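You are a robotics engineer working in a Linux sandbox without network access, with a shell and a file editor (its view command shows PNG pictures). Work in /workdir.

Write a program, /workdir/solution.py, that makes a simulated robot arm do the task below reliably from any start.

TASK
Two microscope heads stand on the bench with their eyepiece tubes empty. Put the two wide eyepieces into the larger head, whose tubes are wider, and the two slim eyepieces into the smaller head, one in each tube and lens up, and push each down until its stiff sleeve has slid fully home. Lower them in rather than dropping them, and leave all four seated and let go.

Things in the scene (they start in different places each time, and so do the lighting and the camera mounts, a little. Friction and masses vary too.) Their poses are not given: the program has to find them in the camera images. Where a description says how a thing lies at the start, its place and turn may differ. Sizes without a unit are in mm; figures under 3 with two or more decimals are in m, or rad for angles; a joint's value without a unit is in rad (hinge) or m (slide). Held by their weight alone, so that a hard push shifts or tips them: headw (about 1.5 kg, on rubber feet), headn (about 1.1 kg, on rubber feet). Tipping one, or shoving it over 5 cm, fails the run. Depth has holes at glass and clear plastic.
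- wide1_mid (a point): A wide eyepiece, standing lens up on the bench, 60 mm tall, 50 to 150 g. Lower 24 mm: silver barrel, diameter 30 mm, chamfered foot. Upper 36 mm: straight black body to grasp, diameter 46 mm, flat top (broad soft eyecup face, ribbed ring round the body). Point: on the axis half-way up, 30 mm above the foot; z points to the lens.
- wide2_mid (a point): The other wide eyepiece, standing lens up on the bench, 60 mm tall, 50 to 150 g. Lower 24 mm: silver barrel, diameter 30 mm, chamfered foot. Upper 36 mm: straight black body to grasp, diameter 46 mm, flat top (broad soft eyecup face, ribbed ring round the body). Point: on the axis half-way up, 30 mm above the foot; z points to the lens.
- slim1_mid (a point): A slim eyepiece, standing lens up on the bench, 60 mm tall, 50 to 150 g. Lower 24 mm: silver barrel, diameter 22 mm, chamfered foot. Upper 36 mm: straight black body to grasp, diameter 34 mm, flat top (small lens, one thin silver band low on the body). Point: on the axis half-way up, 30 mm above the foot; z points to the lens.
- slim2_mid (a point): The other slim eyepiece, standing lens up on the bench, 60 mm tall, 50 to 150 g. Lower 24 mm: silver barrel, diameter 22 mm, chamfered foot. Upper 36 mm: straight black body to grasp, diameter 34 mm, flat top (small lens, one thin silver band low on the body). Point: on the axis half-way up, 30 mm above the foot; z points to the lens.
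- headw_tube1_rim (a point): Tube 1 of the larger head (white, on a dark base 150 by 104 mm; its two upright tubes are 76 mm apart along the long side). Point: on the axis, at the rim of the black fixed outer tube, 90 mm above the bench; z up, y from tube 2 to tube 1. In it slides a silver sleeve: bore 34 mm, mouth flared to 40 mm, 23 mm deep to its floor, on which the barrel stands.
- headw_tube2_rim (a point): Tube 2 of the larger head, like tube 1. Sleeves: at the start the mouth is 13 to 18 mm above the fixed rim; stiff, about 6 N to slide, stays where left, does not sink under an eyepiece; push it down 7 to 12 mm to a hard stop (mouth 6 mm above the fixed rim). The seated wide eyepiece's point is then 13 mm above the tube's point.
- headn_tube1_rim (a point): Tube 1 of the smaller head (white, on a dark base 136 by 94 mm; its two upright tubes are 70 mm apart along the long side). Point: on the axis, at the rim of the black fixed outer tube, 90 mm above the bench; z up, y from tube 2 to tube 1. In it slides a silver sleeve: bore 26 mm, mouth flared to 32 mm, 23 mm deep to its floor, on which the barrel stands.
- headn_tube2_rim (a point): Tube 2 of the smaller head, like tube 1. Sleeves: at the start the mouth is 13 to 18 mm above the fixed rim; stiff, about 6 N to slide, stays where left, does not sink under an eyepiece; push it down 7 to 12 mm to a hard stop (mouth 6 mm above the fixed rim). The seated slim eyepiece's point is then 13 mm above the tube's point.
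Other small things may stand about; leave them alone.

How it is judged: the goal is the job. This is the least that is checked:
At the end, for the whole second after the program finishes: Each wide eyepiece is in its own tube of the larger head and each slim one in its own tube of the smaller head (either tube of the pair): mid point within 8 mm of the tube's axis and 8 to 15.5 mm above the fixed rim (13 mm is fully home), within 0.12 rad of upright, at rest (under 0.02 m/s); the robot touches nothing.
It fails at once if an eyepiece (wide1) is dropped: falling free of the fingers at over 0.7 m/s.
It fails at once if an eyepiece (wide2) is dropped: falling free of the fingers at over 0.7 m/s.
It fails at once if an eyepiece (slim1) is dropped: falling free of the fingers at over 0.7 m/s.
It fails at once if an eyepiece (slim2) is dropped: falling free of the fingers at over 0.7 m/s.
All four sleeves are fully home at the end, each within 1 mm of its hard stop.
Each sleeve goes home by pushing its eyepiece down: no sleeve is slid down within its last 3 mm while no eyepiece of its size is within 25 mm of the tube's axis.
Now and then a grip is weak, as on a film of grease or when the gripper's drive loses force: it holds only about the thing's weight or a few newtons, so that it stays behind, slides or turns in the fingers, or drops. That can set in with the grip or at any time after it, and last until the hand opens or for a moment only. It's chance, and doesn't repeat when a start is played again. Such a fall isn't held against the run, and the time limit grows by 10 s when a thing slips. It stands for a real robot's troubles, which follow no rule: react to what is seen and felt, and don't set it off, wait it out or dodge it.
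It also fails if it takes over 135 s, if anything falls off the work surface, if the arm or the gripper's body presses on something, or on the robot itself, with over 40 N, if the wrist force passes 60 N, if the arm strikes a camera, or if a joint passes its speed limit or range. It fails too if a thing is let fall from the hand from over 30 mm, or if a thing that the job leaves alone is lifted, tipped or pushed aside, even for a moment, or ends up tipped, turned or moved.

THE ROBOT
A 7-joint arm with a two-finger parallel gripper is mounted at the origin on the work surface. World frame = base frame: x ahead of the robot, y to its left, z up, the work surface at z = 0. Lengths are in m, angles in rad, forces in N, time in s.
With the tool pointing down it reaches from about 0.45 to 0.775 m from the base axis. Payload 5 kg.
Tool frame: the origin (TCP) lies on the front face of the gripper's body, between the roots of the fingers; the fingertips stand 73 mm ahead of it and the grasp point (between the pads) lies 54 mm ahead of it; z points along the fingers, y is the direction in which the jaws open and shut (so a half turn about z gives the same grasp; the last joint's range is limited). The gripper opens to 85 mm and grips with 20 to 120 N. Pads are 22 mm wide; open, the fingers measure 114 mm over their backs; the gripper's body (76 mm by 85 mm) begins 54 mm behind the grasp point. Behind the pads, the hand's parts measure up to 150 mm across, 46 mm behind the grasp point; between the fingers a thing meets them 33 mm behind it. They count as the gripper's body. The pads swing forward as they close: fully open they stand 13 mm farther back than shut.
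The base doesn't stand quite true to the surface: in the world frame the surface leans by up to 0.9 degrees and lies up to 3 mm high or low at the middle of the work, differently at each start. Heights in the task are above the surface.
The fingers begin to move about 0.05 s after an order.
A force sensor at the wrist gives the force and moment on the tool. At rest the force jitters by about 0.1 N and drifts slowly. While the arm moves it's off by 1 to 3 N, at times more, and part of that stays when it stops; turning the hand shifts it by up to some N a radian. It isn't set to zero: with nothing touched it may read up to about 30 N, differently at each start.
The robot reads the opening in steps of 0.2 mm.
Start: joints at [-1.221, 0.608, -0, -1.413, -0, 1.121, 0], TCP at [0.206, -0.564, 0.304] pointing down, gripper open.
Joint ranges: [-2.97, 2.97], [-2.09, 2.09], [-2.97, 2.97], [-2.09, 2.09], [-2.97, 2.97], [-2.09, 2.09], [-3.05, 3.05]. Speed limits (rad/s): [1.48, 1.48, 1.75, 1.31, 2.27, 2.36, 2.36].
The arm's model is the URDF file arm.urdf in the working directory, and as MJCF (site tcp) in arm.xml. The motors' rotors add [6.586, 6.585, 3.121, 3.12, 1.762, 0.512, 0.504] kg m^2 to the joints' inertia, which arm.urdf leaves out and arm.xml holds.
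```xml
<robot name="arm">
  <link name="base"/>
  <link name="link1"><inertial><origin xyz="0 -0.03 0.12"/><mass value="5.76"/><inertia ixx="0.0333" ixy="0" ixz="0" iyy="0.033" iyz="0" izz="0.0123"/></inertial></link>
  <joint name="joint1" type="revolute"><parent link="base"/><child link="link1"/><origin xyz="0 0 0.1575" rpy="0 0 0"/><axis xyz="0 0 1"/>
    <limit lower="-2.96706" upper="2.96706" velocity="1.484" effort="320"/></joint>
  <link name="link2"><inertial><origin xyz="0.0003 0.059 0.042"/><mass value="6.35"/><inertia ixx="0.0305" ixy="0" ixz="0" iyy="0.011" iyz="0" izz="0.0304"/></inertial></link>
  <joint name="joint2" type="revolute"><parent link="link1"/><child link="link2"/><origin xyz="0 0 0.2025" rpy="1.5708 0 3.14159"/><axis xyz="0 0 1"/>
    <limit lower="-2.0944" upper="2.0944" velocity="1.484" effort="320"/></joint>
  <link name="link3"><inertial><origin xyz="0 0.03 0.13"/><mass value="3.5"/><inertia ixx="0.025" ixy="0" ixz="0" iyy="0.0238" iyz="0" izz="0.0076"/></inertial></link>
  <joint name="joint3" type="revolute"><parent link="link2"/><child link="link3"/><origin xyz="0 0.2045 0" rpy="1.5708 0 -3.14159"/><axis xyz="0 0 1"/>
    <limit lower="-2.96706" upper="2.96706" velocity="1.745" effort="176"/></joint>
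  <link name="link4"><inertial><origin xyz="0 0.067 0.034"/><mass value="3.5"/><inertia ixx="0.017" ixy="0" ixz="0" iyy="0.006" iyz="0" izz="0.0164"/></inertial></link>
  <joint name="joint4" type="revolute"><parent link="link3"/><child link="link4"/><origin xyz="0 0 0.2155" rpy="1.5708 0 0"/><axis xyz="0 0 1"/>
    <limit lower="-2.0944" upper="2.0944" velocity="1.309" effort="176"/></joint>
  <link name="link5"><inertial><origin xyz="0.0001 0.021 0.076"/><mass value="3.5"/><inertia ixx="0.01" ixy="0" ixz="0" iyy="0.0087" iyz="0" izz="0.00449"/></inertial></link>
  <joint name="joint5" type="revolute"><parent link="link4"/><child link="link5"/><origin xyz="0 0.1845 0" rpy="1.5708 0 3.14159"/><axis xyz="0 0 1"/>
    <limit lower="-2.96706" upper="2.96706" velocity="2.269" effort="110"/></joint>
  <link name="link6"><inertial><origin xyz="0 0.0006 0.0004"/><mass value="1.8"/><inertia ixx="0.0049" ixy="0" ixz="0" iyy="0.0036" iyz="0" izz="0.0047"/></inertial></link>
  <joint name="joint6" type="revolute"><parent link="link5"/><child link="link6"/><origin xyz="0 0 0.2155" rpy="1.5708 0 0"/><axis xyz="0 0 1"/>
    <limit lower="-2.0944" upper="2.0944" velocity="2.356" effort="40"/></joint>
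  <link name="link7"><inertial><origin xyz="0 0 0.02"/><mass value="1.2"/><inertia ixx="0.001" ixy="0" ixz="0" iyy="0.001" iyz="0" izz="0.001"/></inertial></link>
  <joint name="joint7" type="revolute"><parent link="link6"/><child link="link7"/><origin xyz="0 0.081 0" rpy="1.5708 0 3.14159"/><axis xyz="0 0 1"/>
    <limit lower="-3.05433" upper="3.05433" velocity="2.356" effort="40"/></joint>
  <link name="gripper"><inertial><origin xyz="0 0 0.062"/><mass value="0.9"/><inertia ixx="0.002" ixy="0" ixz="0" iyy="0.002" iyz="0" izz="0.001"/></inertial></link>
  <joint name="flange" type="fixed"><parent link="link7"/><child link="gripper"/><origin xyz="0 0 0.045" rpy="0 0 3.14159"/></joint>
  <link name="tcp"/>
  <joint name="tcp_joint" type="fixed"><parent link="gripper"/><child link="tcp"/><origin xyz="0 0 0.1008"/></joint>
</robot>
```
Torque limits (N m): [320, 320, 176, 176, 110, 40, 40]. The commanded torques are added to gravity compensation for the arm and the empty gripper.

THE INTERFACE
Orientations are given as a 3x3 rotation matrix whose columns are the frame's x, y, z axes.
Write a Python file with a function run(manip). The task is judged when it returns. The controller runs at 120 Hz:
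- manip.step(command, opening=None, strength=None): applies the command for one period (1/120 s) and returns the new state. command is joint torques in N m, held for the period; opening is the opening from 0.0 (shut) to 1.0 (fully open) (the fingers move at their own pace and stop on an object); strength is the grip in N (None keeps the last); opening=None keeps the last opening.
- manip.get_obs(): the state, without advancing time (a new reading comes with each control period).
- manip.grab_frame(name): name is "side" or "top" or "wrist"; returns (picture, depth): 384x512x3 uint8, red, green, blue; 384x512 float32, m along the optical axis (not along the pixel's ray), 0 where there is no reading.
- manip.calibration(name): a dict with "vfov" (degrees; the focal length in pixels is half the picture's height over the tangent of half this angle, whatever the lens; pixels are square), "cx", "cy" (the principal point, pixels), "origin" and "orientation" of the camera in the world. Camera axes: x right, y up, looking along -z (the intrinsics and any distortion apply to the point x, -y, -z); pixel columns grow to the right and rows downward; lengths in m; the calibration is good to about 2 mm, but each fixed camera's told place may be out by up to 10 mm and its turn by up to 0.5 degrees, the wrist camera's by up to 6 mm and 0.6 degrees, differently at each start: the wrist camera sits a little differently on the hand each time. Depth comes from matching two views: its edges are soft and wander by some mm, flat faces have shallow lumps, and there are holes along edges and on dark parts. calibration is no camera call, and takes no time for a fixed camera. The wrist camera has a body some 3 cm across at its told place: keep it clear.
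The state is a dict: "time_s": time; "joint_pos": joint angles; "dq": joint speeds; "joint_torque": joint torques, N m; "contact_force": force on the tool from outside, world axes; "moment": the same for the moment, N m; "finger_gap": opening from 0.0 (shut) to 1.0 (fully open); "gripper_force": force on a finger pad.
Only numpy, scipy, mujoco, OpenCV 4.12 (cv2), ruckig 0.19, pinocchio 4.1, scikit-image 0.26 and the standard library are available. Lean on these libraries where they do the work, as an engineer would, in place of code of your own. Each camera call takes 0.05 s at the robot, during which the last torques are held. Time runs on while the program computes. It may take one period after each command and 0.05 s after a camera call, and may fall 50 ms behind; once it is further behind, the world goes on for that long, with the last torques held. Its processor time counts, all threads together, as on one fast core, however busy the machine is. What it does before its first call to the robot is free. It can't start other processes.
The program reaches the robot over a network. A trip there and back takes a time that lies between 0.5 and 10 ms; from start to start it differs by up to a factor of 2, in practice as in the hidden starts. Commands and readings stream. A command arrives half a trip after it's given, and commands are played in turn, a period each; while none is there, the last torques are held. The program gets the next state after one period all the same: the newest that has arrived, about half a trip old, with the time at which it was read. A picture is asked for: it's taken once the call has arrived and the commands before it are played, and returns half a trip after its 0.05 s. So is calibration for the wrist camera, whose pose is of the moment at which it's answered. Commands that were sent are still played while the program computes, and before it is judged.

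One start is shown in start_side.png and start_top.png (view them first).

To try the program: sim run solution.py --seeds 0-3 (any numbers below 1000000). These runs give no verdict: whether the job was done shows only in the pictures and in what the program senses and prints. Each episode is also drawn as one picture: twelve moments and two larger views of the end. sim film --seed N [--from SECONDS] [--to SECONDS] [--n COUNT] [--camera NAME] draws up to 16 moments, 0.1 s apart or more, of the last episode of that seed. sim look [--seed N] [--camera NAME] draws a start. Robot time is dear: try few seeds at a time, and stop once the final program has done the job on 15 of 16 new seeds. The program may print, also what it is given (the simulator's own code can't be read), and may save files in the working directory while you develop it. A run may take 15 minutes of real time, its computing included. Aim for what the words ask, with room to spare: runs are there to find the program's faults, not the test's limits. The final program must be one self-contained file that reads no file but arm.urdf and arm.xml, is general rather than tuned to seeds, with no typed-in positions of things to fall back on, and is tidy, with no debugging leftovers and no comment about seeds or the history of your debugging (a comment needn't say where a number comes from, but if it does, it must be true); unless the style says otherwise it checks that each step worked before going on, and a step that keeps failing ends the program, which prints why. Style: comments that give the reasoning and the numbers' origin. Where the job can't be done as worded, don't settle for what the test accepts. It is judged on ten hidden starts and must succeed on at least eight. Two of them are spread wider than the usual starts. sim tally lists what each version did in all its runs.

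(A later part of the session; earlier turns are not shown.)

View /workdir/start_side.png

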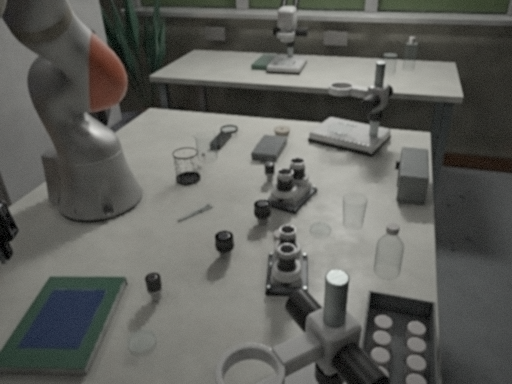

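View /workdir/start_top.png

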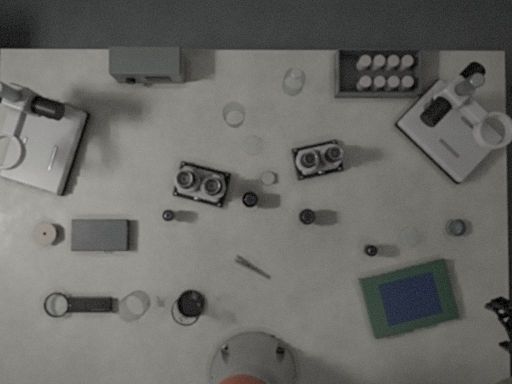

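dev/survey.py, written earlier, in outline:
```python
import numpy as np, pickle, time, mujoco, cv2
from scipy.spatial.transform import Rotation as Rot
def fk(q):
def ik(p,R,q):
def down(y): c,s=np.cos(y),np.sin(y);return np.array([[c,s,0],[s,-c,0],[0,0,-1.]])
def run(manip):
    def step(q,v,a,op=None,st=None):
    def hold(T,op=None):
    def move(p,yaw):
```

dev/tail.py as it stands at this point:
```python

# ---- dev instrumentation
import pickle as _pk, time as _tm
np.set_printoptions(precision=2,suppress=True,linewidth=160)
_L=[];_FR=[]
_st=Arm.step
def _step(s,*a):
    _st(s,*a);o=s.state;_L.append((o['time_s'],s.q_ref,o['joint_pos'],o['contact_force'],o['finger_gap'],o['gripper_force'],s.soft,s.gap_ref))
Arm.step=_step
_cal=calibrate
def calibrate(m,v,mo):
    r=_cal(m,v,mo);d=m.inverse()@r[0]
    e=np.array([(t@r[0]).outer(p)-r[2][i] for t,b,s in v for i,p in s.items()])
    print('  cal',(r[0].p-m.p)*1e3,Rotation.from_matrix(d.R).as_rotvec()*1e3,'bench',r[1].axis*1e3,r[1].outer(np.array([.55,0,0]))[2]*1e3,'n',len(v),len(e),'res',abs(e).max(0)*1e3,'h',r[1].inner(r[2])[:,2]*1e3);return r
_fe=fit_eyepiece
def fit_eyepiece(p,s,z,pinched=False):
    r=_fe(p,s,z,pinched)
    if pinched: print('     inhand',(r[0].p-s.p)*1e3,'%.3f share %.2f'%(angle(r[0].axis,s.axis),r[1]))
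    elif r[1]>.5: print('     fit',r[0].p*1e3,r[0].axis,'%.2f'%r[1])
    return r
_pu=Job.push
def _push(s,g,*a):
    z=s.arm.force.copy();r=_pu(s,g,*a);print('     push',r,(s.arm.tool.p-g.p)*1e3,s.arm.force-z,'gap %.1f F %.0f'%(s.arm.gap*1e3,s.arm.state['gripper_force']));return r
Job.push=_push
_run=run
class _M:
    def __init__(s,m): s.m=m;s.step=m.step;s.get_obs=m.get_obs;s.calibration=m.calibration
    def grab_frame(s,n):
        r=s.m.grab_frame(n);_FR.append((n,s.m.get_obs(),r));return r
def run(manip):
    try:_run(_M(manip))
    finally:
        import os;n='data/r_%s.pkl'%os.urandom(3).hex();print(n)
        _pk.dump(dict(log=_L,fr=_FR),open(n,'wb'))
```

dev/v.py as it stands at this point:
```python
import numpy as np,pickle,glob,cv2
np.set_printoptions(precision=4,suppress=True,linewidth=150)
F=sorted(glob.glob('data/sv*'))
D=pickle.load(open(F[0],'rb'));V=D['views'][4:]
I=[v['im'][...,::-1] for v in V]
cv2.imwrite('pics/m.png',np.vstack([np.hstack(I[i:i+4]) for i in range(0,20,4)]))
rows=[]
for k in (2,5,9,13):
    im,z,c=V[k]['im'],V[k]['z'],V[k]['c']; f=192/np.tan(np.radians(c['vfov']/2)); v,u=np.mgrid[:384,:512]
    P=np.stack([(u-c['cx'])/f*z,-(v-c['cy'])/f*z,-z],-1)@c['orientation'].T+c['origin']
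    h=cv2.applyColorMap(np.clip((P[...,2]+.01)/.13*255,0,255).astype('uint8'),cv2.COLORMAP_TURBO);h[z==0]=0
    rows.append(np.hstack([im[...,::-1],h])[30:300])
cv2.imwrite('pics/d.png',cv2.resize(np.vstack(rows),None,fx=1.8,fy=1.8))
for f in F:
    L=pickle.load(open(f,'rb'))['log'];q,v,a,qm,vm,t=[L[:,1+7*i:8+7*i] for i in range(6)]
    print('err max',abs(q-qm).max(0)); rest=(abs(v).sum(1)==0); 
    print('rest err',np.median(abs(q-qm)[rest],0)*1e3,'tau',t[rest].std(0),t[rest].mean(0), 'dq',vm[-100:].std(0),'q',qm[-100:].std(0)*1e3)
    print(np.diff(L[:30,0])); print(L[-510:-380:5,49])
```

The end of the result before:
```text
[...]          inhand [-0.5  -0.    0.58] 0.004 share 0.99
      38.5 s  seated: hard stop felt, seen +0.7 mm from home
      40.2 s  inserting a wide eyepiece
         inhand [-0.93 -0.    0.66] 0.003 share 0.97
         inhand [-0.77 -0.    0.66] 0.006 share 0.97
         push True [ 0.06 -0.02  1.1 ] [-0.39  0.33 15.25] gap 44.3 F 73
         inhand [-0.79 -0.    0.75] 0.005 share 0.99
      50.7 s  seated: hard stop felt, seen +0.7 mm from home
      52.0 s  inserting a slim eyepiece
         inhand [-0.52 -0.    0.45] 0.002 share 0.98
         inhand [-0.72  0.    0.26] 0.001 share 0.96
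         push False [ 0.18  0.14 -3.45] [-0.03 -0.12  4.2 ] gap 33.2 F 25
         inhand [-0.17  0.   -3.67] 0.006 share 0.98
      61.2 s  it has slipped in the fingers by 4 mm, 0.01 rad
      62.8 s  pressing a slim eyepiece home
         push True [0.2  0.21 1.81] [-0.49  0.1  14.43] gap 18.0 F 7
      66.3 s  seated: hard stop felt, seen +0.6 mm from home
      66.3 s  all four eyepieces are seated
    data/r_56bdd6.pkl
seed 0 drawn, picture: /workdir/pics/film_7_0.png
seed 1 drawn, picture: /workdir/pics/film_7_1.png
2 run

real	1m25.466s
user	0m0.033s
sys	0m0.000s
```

```bash
cd /workdir; cat > dev/show.py <<'E'
import sys;sys.path.insert(0,'.');sys.path.insert(0,'dev')
import pickle,numpy as np,cv2
from survey import fk
np.set_printoptions(precision=1,suppress=True,linewidth=160)
D=pickle.load(open('data/r_%s.pkl'%sys.argv[1],'rb'));a,b,k=map(float,sys.argv[2:5])
L=[l for l in D['log'] if a<=l[0]<=b]
for l in L[::int(k)]:
    p=fk(l[2])[0];print('%.2f'%l[0],p*1e3,(fk(l[1])[0]-p)*1e3,l[3]-L[0][3],'gap %.1f F %.1f'%(l[4]*85,l[5]),l[6])
I=[]
for n,o,(im,z) in D['fr']:
    if a<=o['time_s']<=b:
        h=cv2.applyColorMap(np.clip((z-.08)/.2*255,0,255).astype('uint8'),cv2.COLORMAP_TURBO);h[z==0]=0
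        im=im[...,::-1].copy();cv2.putText(im,'%.1f'%o['time_s'],(5,25),0,.8,(0,255,255),2);I.append(np.hstack([im,h]))
if I:
    I=I[:10];I+=[I[0]*0]*(len(I)%2);cv2.imwrite('pics/m.png',cv2.resize(np.vstack([np.hstack(I[i:i+2]) for i in range(0,len(I),2)]),None,fx=.7,fy=.7))
E
python dev/show.py 56bdd6 17.5 21.8 7; python dev/show.py 55baac 25.5 31 10
```

View /workdir/pics/m.png

View /workdir/pics/film_7_1.png

```text
17.50 [433.2 157.2 262.5] [-1.7 -1.  -0. ] [0. 0. 0.] gap 32.3 F 69.4 False
17.56 [446.  164.9 262.3] [-1.9 -1.1  0. ] [ 1.   1.1 -0.1] gap 32.3 F 69.4 False
17.62 [459.3 173.2 262.1] [-1.8 -1.2  0. ] [ 1.   1.2 -0. ] gap 32.3 F 69.4 False
17.68 [471.8 181.3 262. ] [-1.7 -1.1 -0. ] [2.1 1.2 0.4] gap 32.3 F 69.4 False
17.73 [482.3 188.2 261.8] [-1.3 -0.9 -0. ] [3.3 2.7 0.6] gap 32.3 F 69.4 False
17.79 [489.9 193.4 261.7] [-0.9 -0.6  0. ] [3.  1.8 0.4] gap 32.3 F 69.4 False
17.85 [494.7 196.8 261.6] [-0.5 -0.4  0. ] [3.3 1.9 0.6] gap 32.3 F 69.4 False
17.91 [496.9 198.3 261.6] [-0.2 -0.1 -0. ] [2.1 1.6 0.3] gap 32.3 F 69.4 False
17.97 [497.5 198.7 261.6] [0. 0. 0.] [1.2 1.1 0.3] gap 32.3 F 69.4 False
18.02 [497.5 198.7 261.5] [0. 0. 0.] [0.8 0.8 0.4] gap 32.3 F 69.4 False
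18.08 [497.5 198.7 261.5] [-0. -0.  0.] [0.8 0.7 0.4] gap 32.3 F 69.4 False
18.24 [497.6 198.8 261.6] [-0.1 -0.  -0.1] [0.9 0.7 1.3] gap 32.3 F 69.4 False
18.30 [497.6 198.8 260.7] [-0.1 -0.   0.1] [1.4 0.9 2.2] gap 32.3 F 69.4 False
18.36 [497.5 198.8 257.3] [ 0.  -0.1  0.6] [1.2 0.7 2.1] gap 32.3 F 69.4 False
18.42 [497.4 198.7 251.8] [0.  0.  0.9] [1.  0.5 0.8] gap 32.3 F 69.4 False
18.48 [497.3 198.7 246. ] [0.  0.  0.9] [0.9 0.8 1. ] gap 32.3 F 69.4 False
18.53 [497.2 198.7 240.3] [0.  0.  0.8] [0.6 0.7 1.6] gap 32.3 F 69.4 False
18.59 [497.1 198.7 234.5] [ 0.  -0.   0.8] [0.9 1.2 0.4] gap 32.3 F 69.4 False
18.65 [497.1 198.7 228.7] [ 0.  -0.   0.8] [1.  0.8 0.4] gap 32.3 F 69.4 False
18.71 [497.  198.6 222.8] [0.  0.  0.8] [ 1.2 -0.4  0.6] gap 32.3 F 69.4 False
18.77 [496.9 198.7 217. ] [ 0.  -0.   0.8] [0.8 1.2 0.9] gap 32.3 F 69.4 False
18.82 [496.9 198.7 211.4] [ 0.  -0.   0.8] [1.3 0.7 0.1] gap 32.3 F 69.4 False
18.88 [496.8 198.6 207. ] [0.1 0.  0.6] [ 0.9  0.5 -0.8] gap 32.3 F 69.4 False
18.94 [496.8 198.6 205.3] [-0.   0.   0.1] [ 1.1  0.4 -0.3] gap 32.3 F 69.4 False
19.00 [496.9 198.7 205.2] [-0.1 -0.  -0.1] [1.3 0.5 0.7] gap 32.3 F 69.4 False
19.06 [496.8 198.7 204.9] [-0.1 -0.   0. ] [1.1 0.3 1.5] gap 32.3 F 69.4 True
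19.12 [496.8 198.7 203.4] [ 0.  -0.   0.3] [0.8 0.5 0.7] gap 32.3 F 69.4 True
19.18 [496.8 198.7 201.2] [-0.  -0.   0.4] [0.7 0.3 0.7] gap 32.3 F 69.4 True
19.23 [496.7 198.6 199.2] [-0.   0.   0.4] [1.5 0.3 0.7] gap 32.3 F 69.4 True
19.29 [496.7 198.6 197.1] [0.  0.  0.4] [1.5 0.8 0.1] gap 32.3 F 69.4 True
19.35 [496.6 198.6 195.1] [0.  0.  0.4] [1.2 0.8 0.4] gap 32.3 F 69.4 True
19.41 [496.6 198.6 193.1] [-0.   0.   0.4] [1.2 0.3 0.6] gap 32.3 F 69.4 True
19.47 [496.6 198.6 191.1] [ 0.  -0.   0.4] [0.9 0.4 0.7] gap 32.3 F 69.4 True
19.52 [496.5 198.6 189.1] [0.1 0.  0.4] [1.  0.4 0.3] gap 32.3 F 69.4 True
19.58 [496.5 198.6 187. ] [0.1 0.  0.4] [1.  0.4 0.6] gap 32.3 F 69.4 True
19.64 [496.5 198.6 185. ] [0.1 0.1 0.4] [0.4 0.6 1. ] gap 32.3 F 69.4 True
19.70 [496.4 198.6 183. ] [0.1 0.  0.3] [0.5 0.3 1. ] gap 32.3 F 69.4 True
19.76 [496.4 198.6 181.3] [0.1 0.1 0.3] [ 1.2  0.5 -0.6] gap 32.3 F 69.4 True
19.82 [496.4 198.6 181.1] [0.1 0.  0.1] [1.  0.7 0.4] gap 32.3 F 69.4 True
19.88 [496.4 198.6 180.9] [0.1 0.  0.1] [1.2 0.5 1.3] gap 32.3 F 69.4 True
19.93 [496.4 198.6 180.1] [0.1 0.  0.2] [0.9 0.6 0.5] gap 32.3 F 69.4 True
19.99 [496.4 198.6 179.3] [0.1 0.1 0.2] [0.2 0.4 6.7] gap 32.3 F 69.5 True
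20.05 [496.4 198.6 178.9] [ 0.1  0.  -0.2] [0.3 0.4 6.3] gap 32.3 F 69.5 True
20.11 [496.4 198.6 178.4] [ 0.   0.1 -0.6] [0.6 0.6 6.3] gap 32.3 F 69.5 True
20.17 [496.4 198.6 177.9] [ 0.   0.1 -0.9] [0.6 0.8 6.5] gap 32.3 F 69.5 True
20.23 [496.4 198.6 177.3] [ 0.   0.  -1.1] [0.7 0.8 6.7] gap 32.3 F 69.5 True
20.28 [496.4 198.6 176.6] [ 0.1  0.1 -1.1] [0.6 0.8 6.4] gap 32.3 F 69.5 True
20.34 [496.3 198.6 175.8] [ 0.1  0.  -1.2] [1.  0.8 6.4] gap 32.3 F 69.5 True
20.40 [496.3 198.6 175.1] [ 0.1  0.  -1.3] [0.9 0.7 6.3] gap 32.3 F 69.5 True
20.46 [496.3 198.6 174.2] [ 0.1  0.  -1.2] [1.3 0.6 6.1] gap 32.3 F 69.5 True
20.52 [496.3 198.5 173.4] [ 0.1  0.1 -1.2] [1.  0.7 6.9] gap 32.3 F 69.5 True
20.57 [496.2 198.5 172.6] [ 0.1  0.1 -1.2] [1.1 0.4 6.6] gap 32.3 F 69.5 True
20.63 [496.4 198.6 172.1] [-0.   0.  -1.6] [-1.5 -0.5 23. ] gap 32.3 F 71.5 True
20.69 [496.3 198.6 172.3] [ 0.   0.  -1.9] [1.3 0.2 5.5] gap 32.3 F 69.7 True
20.75 [496.4 198.6 172.3] [-0.   0.  -1.8] [ 0.1  0.1 10.3] gap 32.3 F 69.7 True
20.81 [496.4 198.6 172.3] [-0.1  0.  -1.8] [0.5 0.1 8.7] gap 32.3 F 69.7 True
20.87 [496.4 198.6 172.3] [-0.   0.1 -1.8] [0.4 0.1 9.3] gap 32.3 F 69.7 True
20.93 [496.4 198.6 172.2] [-0.1  0.  -1.8] [ 0.  -0.1 14.2] gap 32.3 F 70.1 True
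20.98 [496.4 198.6 172.1] [-0.1 -0.  -2.2] [-1.1 -0.5 18.2] gap 32.3 F 71.2 True
21.04 [496.4 198.6 172.3] [-0.   0.  -2.3] [0.9 0.4 8.2] gap 32.3 F 69.8 True
21.10 [496.4 198.6 172.2] [-0.1  0.  -2.3] [ 0.1  0.  11.6] gap 32.3 F 70.0 True
21.16 [496.4 198.6 172.2] [-0.1  0.  -2.3] [ 0.5  0.2 10.4] gap 32.3 F 69.9 True
21.22 [496.4 198.6 172.2] [-0.1  0.1 -2.3] [ 0.6  0.2 10.5] gap 32.3 F 69.9 True
21.27 [496.4 198.6 172.1] [-0.1  0.  -2.4] [-0.9 -0.1 23.1] gap 32.3 F 71.2 True
21.33 [496.4 198.6 172.2] [-0.1  0.  -2.6] [0.7 0.4 9.6] gap 32.3 F 70.1 True
21.39 [496.4 198.6 172.2] [-0.1  0.  -2.6] [-0.   0.4 12.8] gap 32.3 F 70.1 True
21.45 [496.4 198.7 172.2] [-0.1 -0.  -2.6] [ 0.5  0.3 11.7] gap 32.3 F 70.1 True
21.51 [496.4 198.6 172.2] [-0.1  0.  -2.6] [ 0.4  0.3 12.2] gap 32.3 F 70.1 True
21.57 [496.4 198.6 172.2] [-0.1  0.1 -2.6] [0.9 0.5 7.2] gap 32.3 F 69.9 True
21.62 [496.2 198.5 172.7] [ 0.2  0.1 -2.2] [0.8 0.5 0.5] gap 32.3 F 69.3 True
21.68 [496.  198.4 173.2] [ 0.4  0.2 -1.4] [1.  0.7 1.5] gap 32.3 F 69.3 True
21.74 [496.  198.4 172.8] [ 0.4  0.2 -0.6] [0.8 0.6 0.8] gap 32.3 F 69.4 True
21.80 [496.1 198.5 172.4] [ 0.3  0.1 -0.1] [1.3 1.  0.6] gap 32.3 F 69.4 False
25.50 [580.2 278.2 133.2] [-0. -0.  1.] [0. 0. 0.] gap 63.9 F 0.0 False
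25.58 [580.2 278.2 123.2] [ 0. -0.  1.] [ 0.8 -0.4 -0.4] gap 63.9 F 0.0 False
25.67 [580.1 278.3 113.2] [ 0. -0.  1.] [-1.1  0.  -0.1] gap 63.9 F 0.0 False
25.75 [580.1 278.4 105.1] [0.  0.  0.7] [-0.7  0.  -0.9] gap 63.9 F 0.0 False
25.83 [580.2 278.4 102.3] [-0.  -0.   0.1] [-0.3 -0.  -0.6] gap 63.9 F 0.0 False
25.92 [580.2 278.5 102.2] [-0.  -0.  -0.1] [-0.4  0.1  0.1] gap 63.9 F 0.0 False
26.00 [580.2 278.4 102.1] [-0. -0.  0.] [-0.4  0.   0.1] gap 57.0 F 0.0 False
26.08 [580.2 278.4 102.1] [ 0. -0.  0.] [-3.8 -1.9 29.6] gap 44.9 F 36.0 False
26.17 [580.3 278.4 102.5] [-0.2 -0.  -0.3] [-0.9 -0.5  6.9] gap 44.3 F 71.5 False
26.25 [580.3 278.4 102.5] [-0.1 -0.  -0.2] [-0.3 -0.2 -1.5] gap 44.3 F 71.4 False
26.33 [580.1 278.3 104.6] [ 0.1  0.1 -0.1] [-0.2 -0.4 -1.5] gap 44.3 F 71.4 False
26.42 [580.  278.3 108.5] [ 0.1  0.  -0.1] [-0.2 -0.4 -0.1] gap 45.4 F 13.6 False
26.50 [580.1 278.3 109.9] [0.1 0.  0.2] [-0.5 -0.1 -0.7] gap 45.4 F 12.1 False
26.58 [580.1 278.3 110. ] [0.1 0.  0.2] [-0.4 -0.1 -1. ] gap 45.4 F 12.0 False
26.72 [580.1 278.3 110.1] [0.1 0.  0. ] [-0.5 -0.1 -1.6] gap 45.4 F 12.0 False
26.80 [580.1 278.3 111.7] [ 0.  -0.  -0.3] [-0.6 -0.2 -2.8] gap 45.4 F 12.0 False
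26.88 [580.2 278.3 119.1] [-0.  0. -1.] [-0.9  0.3 -3.1] gap 45.4 F 10.9 False
26.97 [580.3 278.1 133.4] [-0.1  0.  -1.7] [-1.  -0.5 -1.7] gap 45.4 F 6.0 False
27.05 [580.3 277.9 152.8] [-0.1  0.1 -2.1] [-0.7 -0.8 -1.3] gap 42.9 F 73.1 False
27.13 [580.3 277.8 173.6] [-0.1  0.  -2. ] [ 0.1  0.1 -0.7] gap 42.9 F 73.1 False
27.22 [580.3 277.7 194.4] [-0.  0. -2.] [-0.5 -0.  -1.2] gap 42.9 F 73.1 False
27.30 [580.2 277.5 215.2] [-0. -0. -2.] [ 0.1 -0.2 -2.4] gap 42.9 F 73.1 False
27.38 [580.2 277.3 235.6] [ 0.   0.  -1.9] [-0.4  0.1 -0.8] gap 42.9 F 73.1 False
27.47 [580.3 277.1 251.9] [-0.1  0.1 -1.4] [-0.6  0.7  1.7] gap 42.9 F 73.1 False
27.55 [580.2 277.1 261.3] [ 0.   0.  -0.6] [-0.3  0.5  0.4] gap 42.9 F 73.1 False
27.63 [580.2 277.1 264.3] [ 0.1  0.  -0. ] [-0.5  0.1 -0.1] gap 42.9 F 73.1 False
27.72 [580.2 277.  264.5] [0.1 0.  0.1] [-0.7  0.5 -1.5] gap 42.9 F 73.1 False
27.80 [581.1 275.7 264.6] [-0.1  0.3 -0. ] [-1.3  2.2 -0.9] gap 42.9 F 73.1 False
27.88 [585.2 269.7 264.6] [-0.5  0.8 -0.1] [-1.5  1.6 -1.1] gap 42.9 F 73.1 False
27.97 [592.9 257.9 264.5] [-0.9  1.5 -0. ] [-1.   1.5 -1.4] gap 42.9 F 73.1 False
28.05 [603.7 240.1 264.3] [-1.2  2.  -0.1] [-0.4  1.5  0.2] gap 42.9 F 73.2 False
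28.13 [615.8 218.5 264.1] [-1.2  2.3  0. ] [ 0.9  1.2 -1.3] gap 42.9 F 73.2 False
28.22 [626.7 197.  263.9] [-1.   2.1  0. ] [ 0.1 -0.3 -1.2] gap 42.9 F 73.2 False
28.30 [634.8 179.7 263.7] [-0.7  1.5  0. ] [ 0.6 -1.3 -0.6] gap 42.9 F 73.2 False
28.38 [639.7 168.6 263.6] [-0.4  0.8  0. ] [ 1.7 -2.  -0.7] gap 42.9 F 73.2 False
28.47 [641.7 163.8 263.6] [-0.1  0.2  0. ] [ 0.6 -1.7 -1.2] gap 42.9 F 73.2 False
28.55 [641.9 163.1 263.6] [ 0. -0. -0.] [ 0.3 -0.2 -1. ] gap 42.9 F 73.2 False
28.63 [642.  163.1 263.6] [-0.  0.  0.] [ 0.4  0.1 -0.8] gap 42.9 F 73.2 False
28.77 [642.  163.1 263.5] [-0.1  0.  -0. ] [ 0.3  0.  -0. ] gap 42.9 F 73.3 False
28.85 [642.  163.  260.6] [-0.1  0.1  0.4] [ 0.2 -0.4  0.7] gap 42.9 F 73.3 False
28.93 [641.9 163.1 253.1] [0.  0.  0.9] [ 0.7  0.1 -0.7] gap 42.9 F 73.3 False
29.02 [641.9 163.2 244.8] [0.  0.  0.9] [ 0.8  0.5 -0.4] gap 42.9 F 73.2 False
29.10 [641.9 163.3 236.5] [0.  0.  0.8] [ 0.9  0.2 -0.4] gap 42.9 F 73.2 False
29.18 [641.9 163.3 228.2] [0.  0.  0.8] [ 0.6 -0.6 -0.8] gap 42.9 F 73.3 False
29.27 [641.9 163.4 219.8] [0.  0.  0.8] [ 0.2 -0.4 -0.8] gap 42.9 F 73.3 False
29.35 [641.9 163.5 212. ] [0.  0.  0.7] [ 0.1  0.  -1.5] gap 42.9 F 73.2 False
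29.43 [641.9 163.5 207.9] [-0.  -0.   0.2] [ 0.3 -0.1 -1.7] gap 42.9 F 73.2 False
29.52 [642.  163.5 207.5] [-0.1  0.  -0.1] [ 0.3 -0.  -0.8] gap 42.9 F 73.3 False
29.60 [641.9 163.6 206.5] [-0.  -0.1  0.2] [-0.1  0.1 -0.8] gap 42.9 F 73.3 True
29.68 [641.9 163.6 203.5] [-0.  -0.   0.4] [ 0.2  0.1 -1.4] gap 42.9 F 73.3 True
29.77 [642.  163.5 201.1] [-0.1  0.1 -0.1] [-0.5 -0.   5.3] gap 42.9 F 73.9 True
29.85 [642.  163.5 198.9] [-0.1  0.1 -0.8] [0.1 0.1 5.2] gap 42.9 F 73.9 True
29.93 [642.  163.5 196.3] [-0.1  0.1 -1.1] [0.  0.1 5.5] gap 42.9 F 73.9 True
30.02 [642.2 163.6 196.3] [-0.2 -0.  -1.4] [ 0.5  0.1 -0.6] gap 42.9 F 73.3 True
30.10 [642.2 163.6 196.5] [-0.2 -0.  -0.7] [ 0.2 -0.4 -0.4] gap 42.9 F 73.3 True
30.18 [642.1 163.5 196.1] [-0.2  0.  -0.2] [-0.2 -0.5  3.8] gap 42.9 F 73.8 False
30.32 [642.1 163.5 196.1] [-0.1 -0.  -0.3] [ 0.3 -0.2  0.7] gap 42.9 F 73.5 False
30.40 [642.  163.5 197.8] [ 0.  -0.  -0.2] [ 0.7 -0.2 -3. ] gap 42.9 F 73.3 False
30.48 [641.9 163.5 205.7] [ 0.1 -0.  -0.9] [ 0.1  0.2 -3. ] gap 42.9 F 73.3 False
30.57 [642.  163.4 220. ] [-0.  -0.  -1.5] [ 0.2 -1.1 -1.6] gap 42.9 F 73.3 False
30.65 [642.  163.2 237. ] [-0.  -0.  -1.6] [-0.4 -0.2 -0.8] gap 42.9 F 73.3 False
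30.73 [642.1 163.1 251.9] [-0.   0.  -1.2] [-0.7  0.5  1.4] gap 42.9 F 73.3 False
30.82 [642.  163.  260.7] [ 0.   0.  -0.5] [ 0.3 -0.3  1.4] gap 42.9 F 73.3 False
30.90 [642.  162.9 263.4] [ 0.  0. -0.] [ 0.1 -0.2 -0. ] gap 42.9 F 73.3 False
30.98 [642.  163.  263.6] [ 0. -0.  0.] [ 0.1 -0.8 -0.8] gap 42.9 F 73.3 False
```

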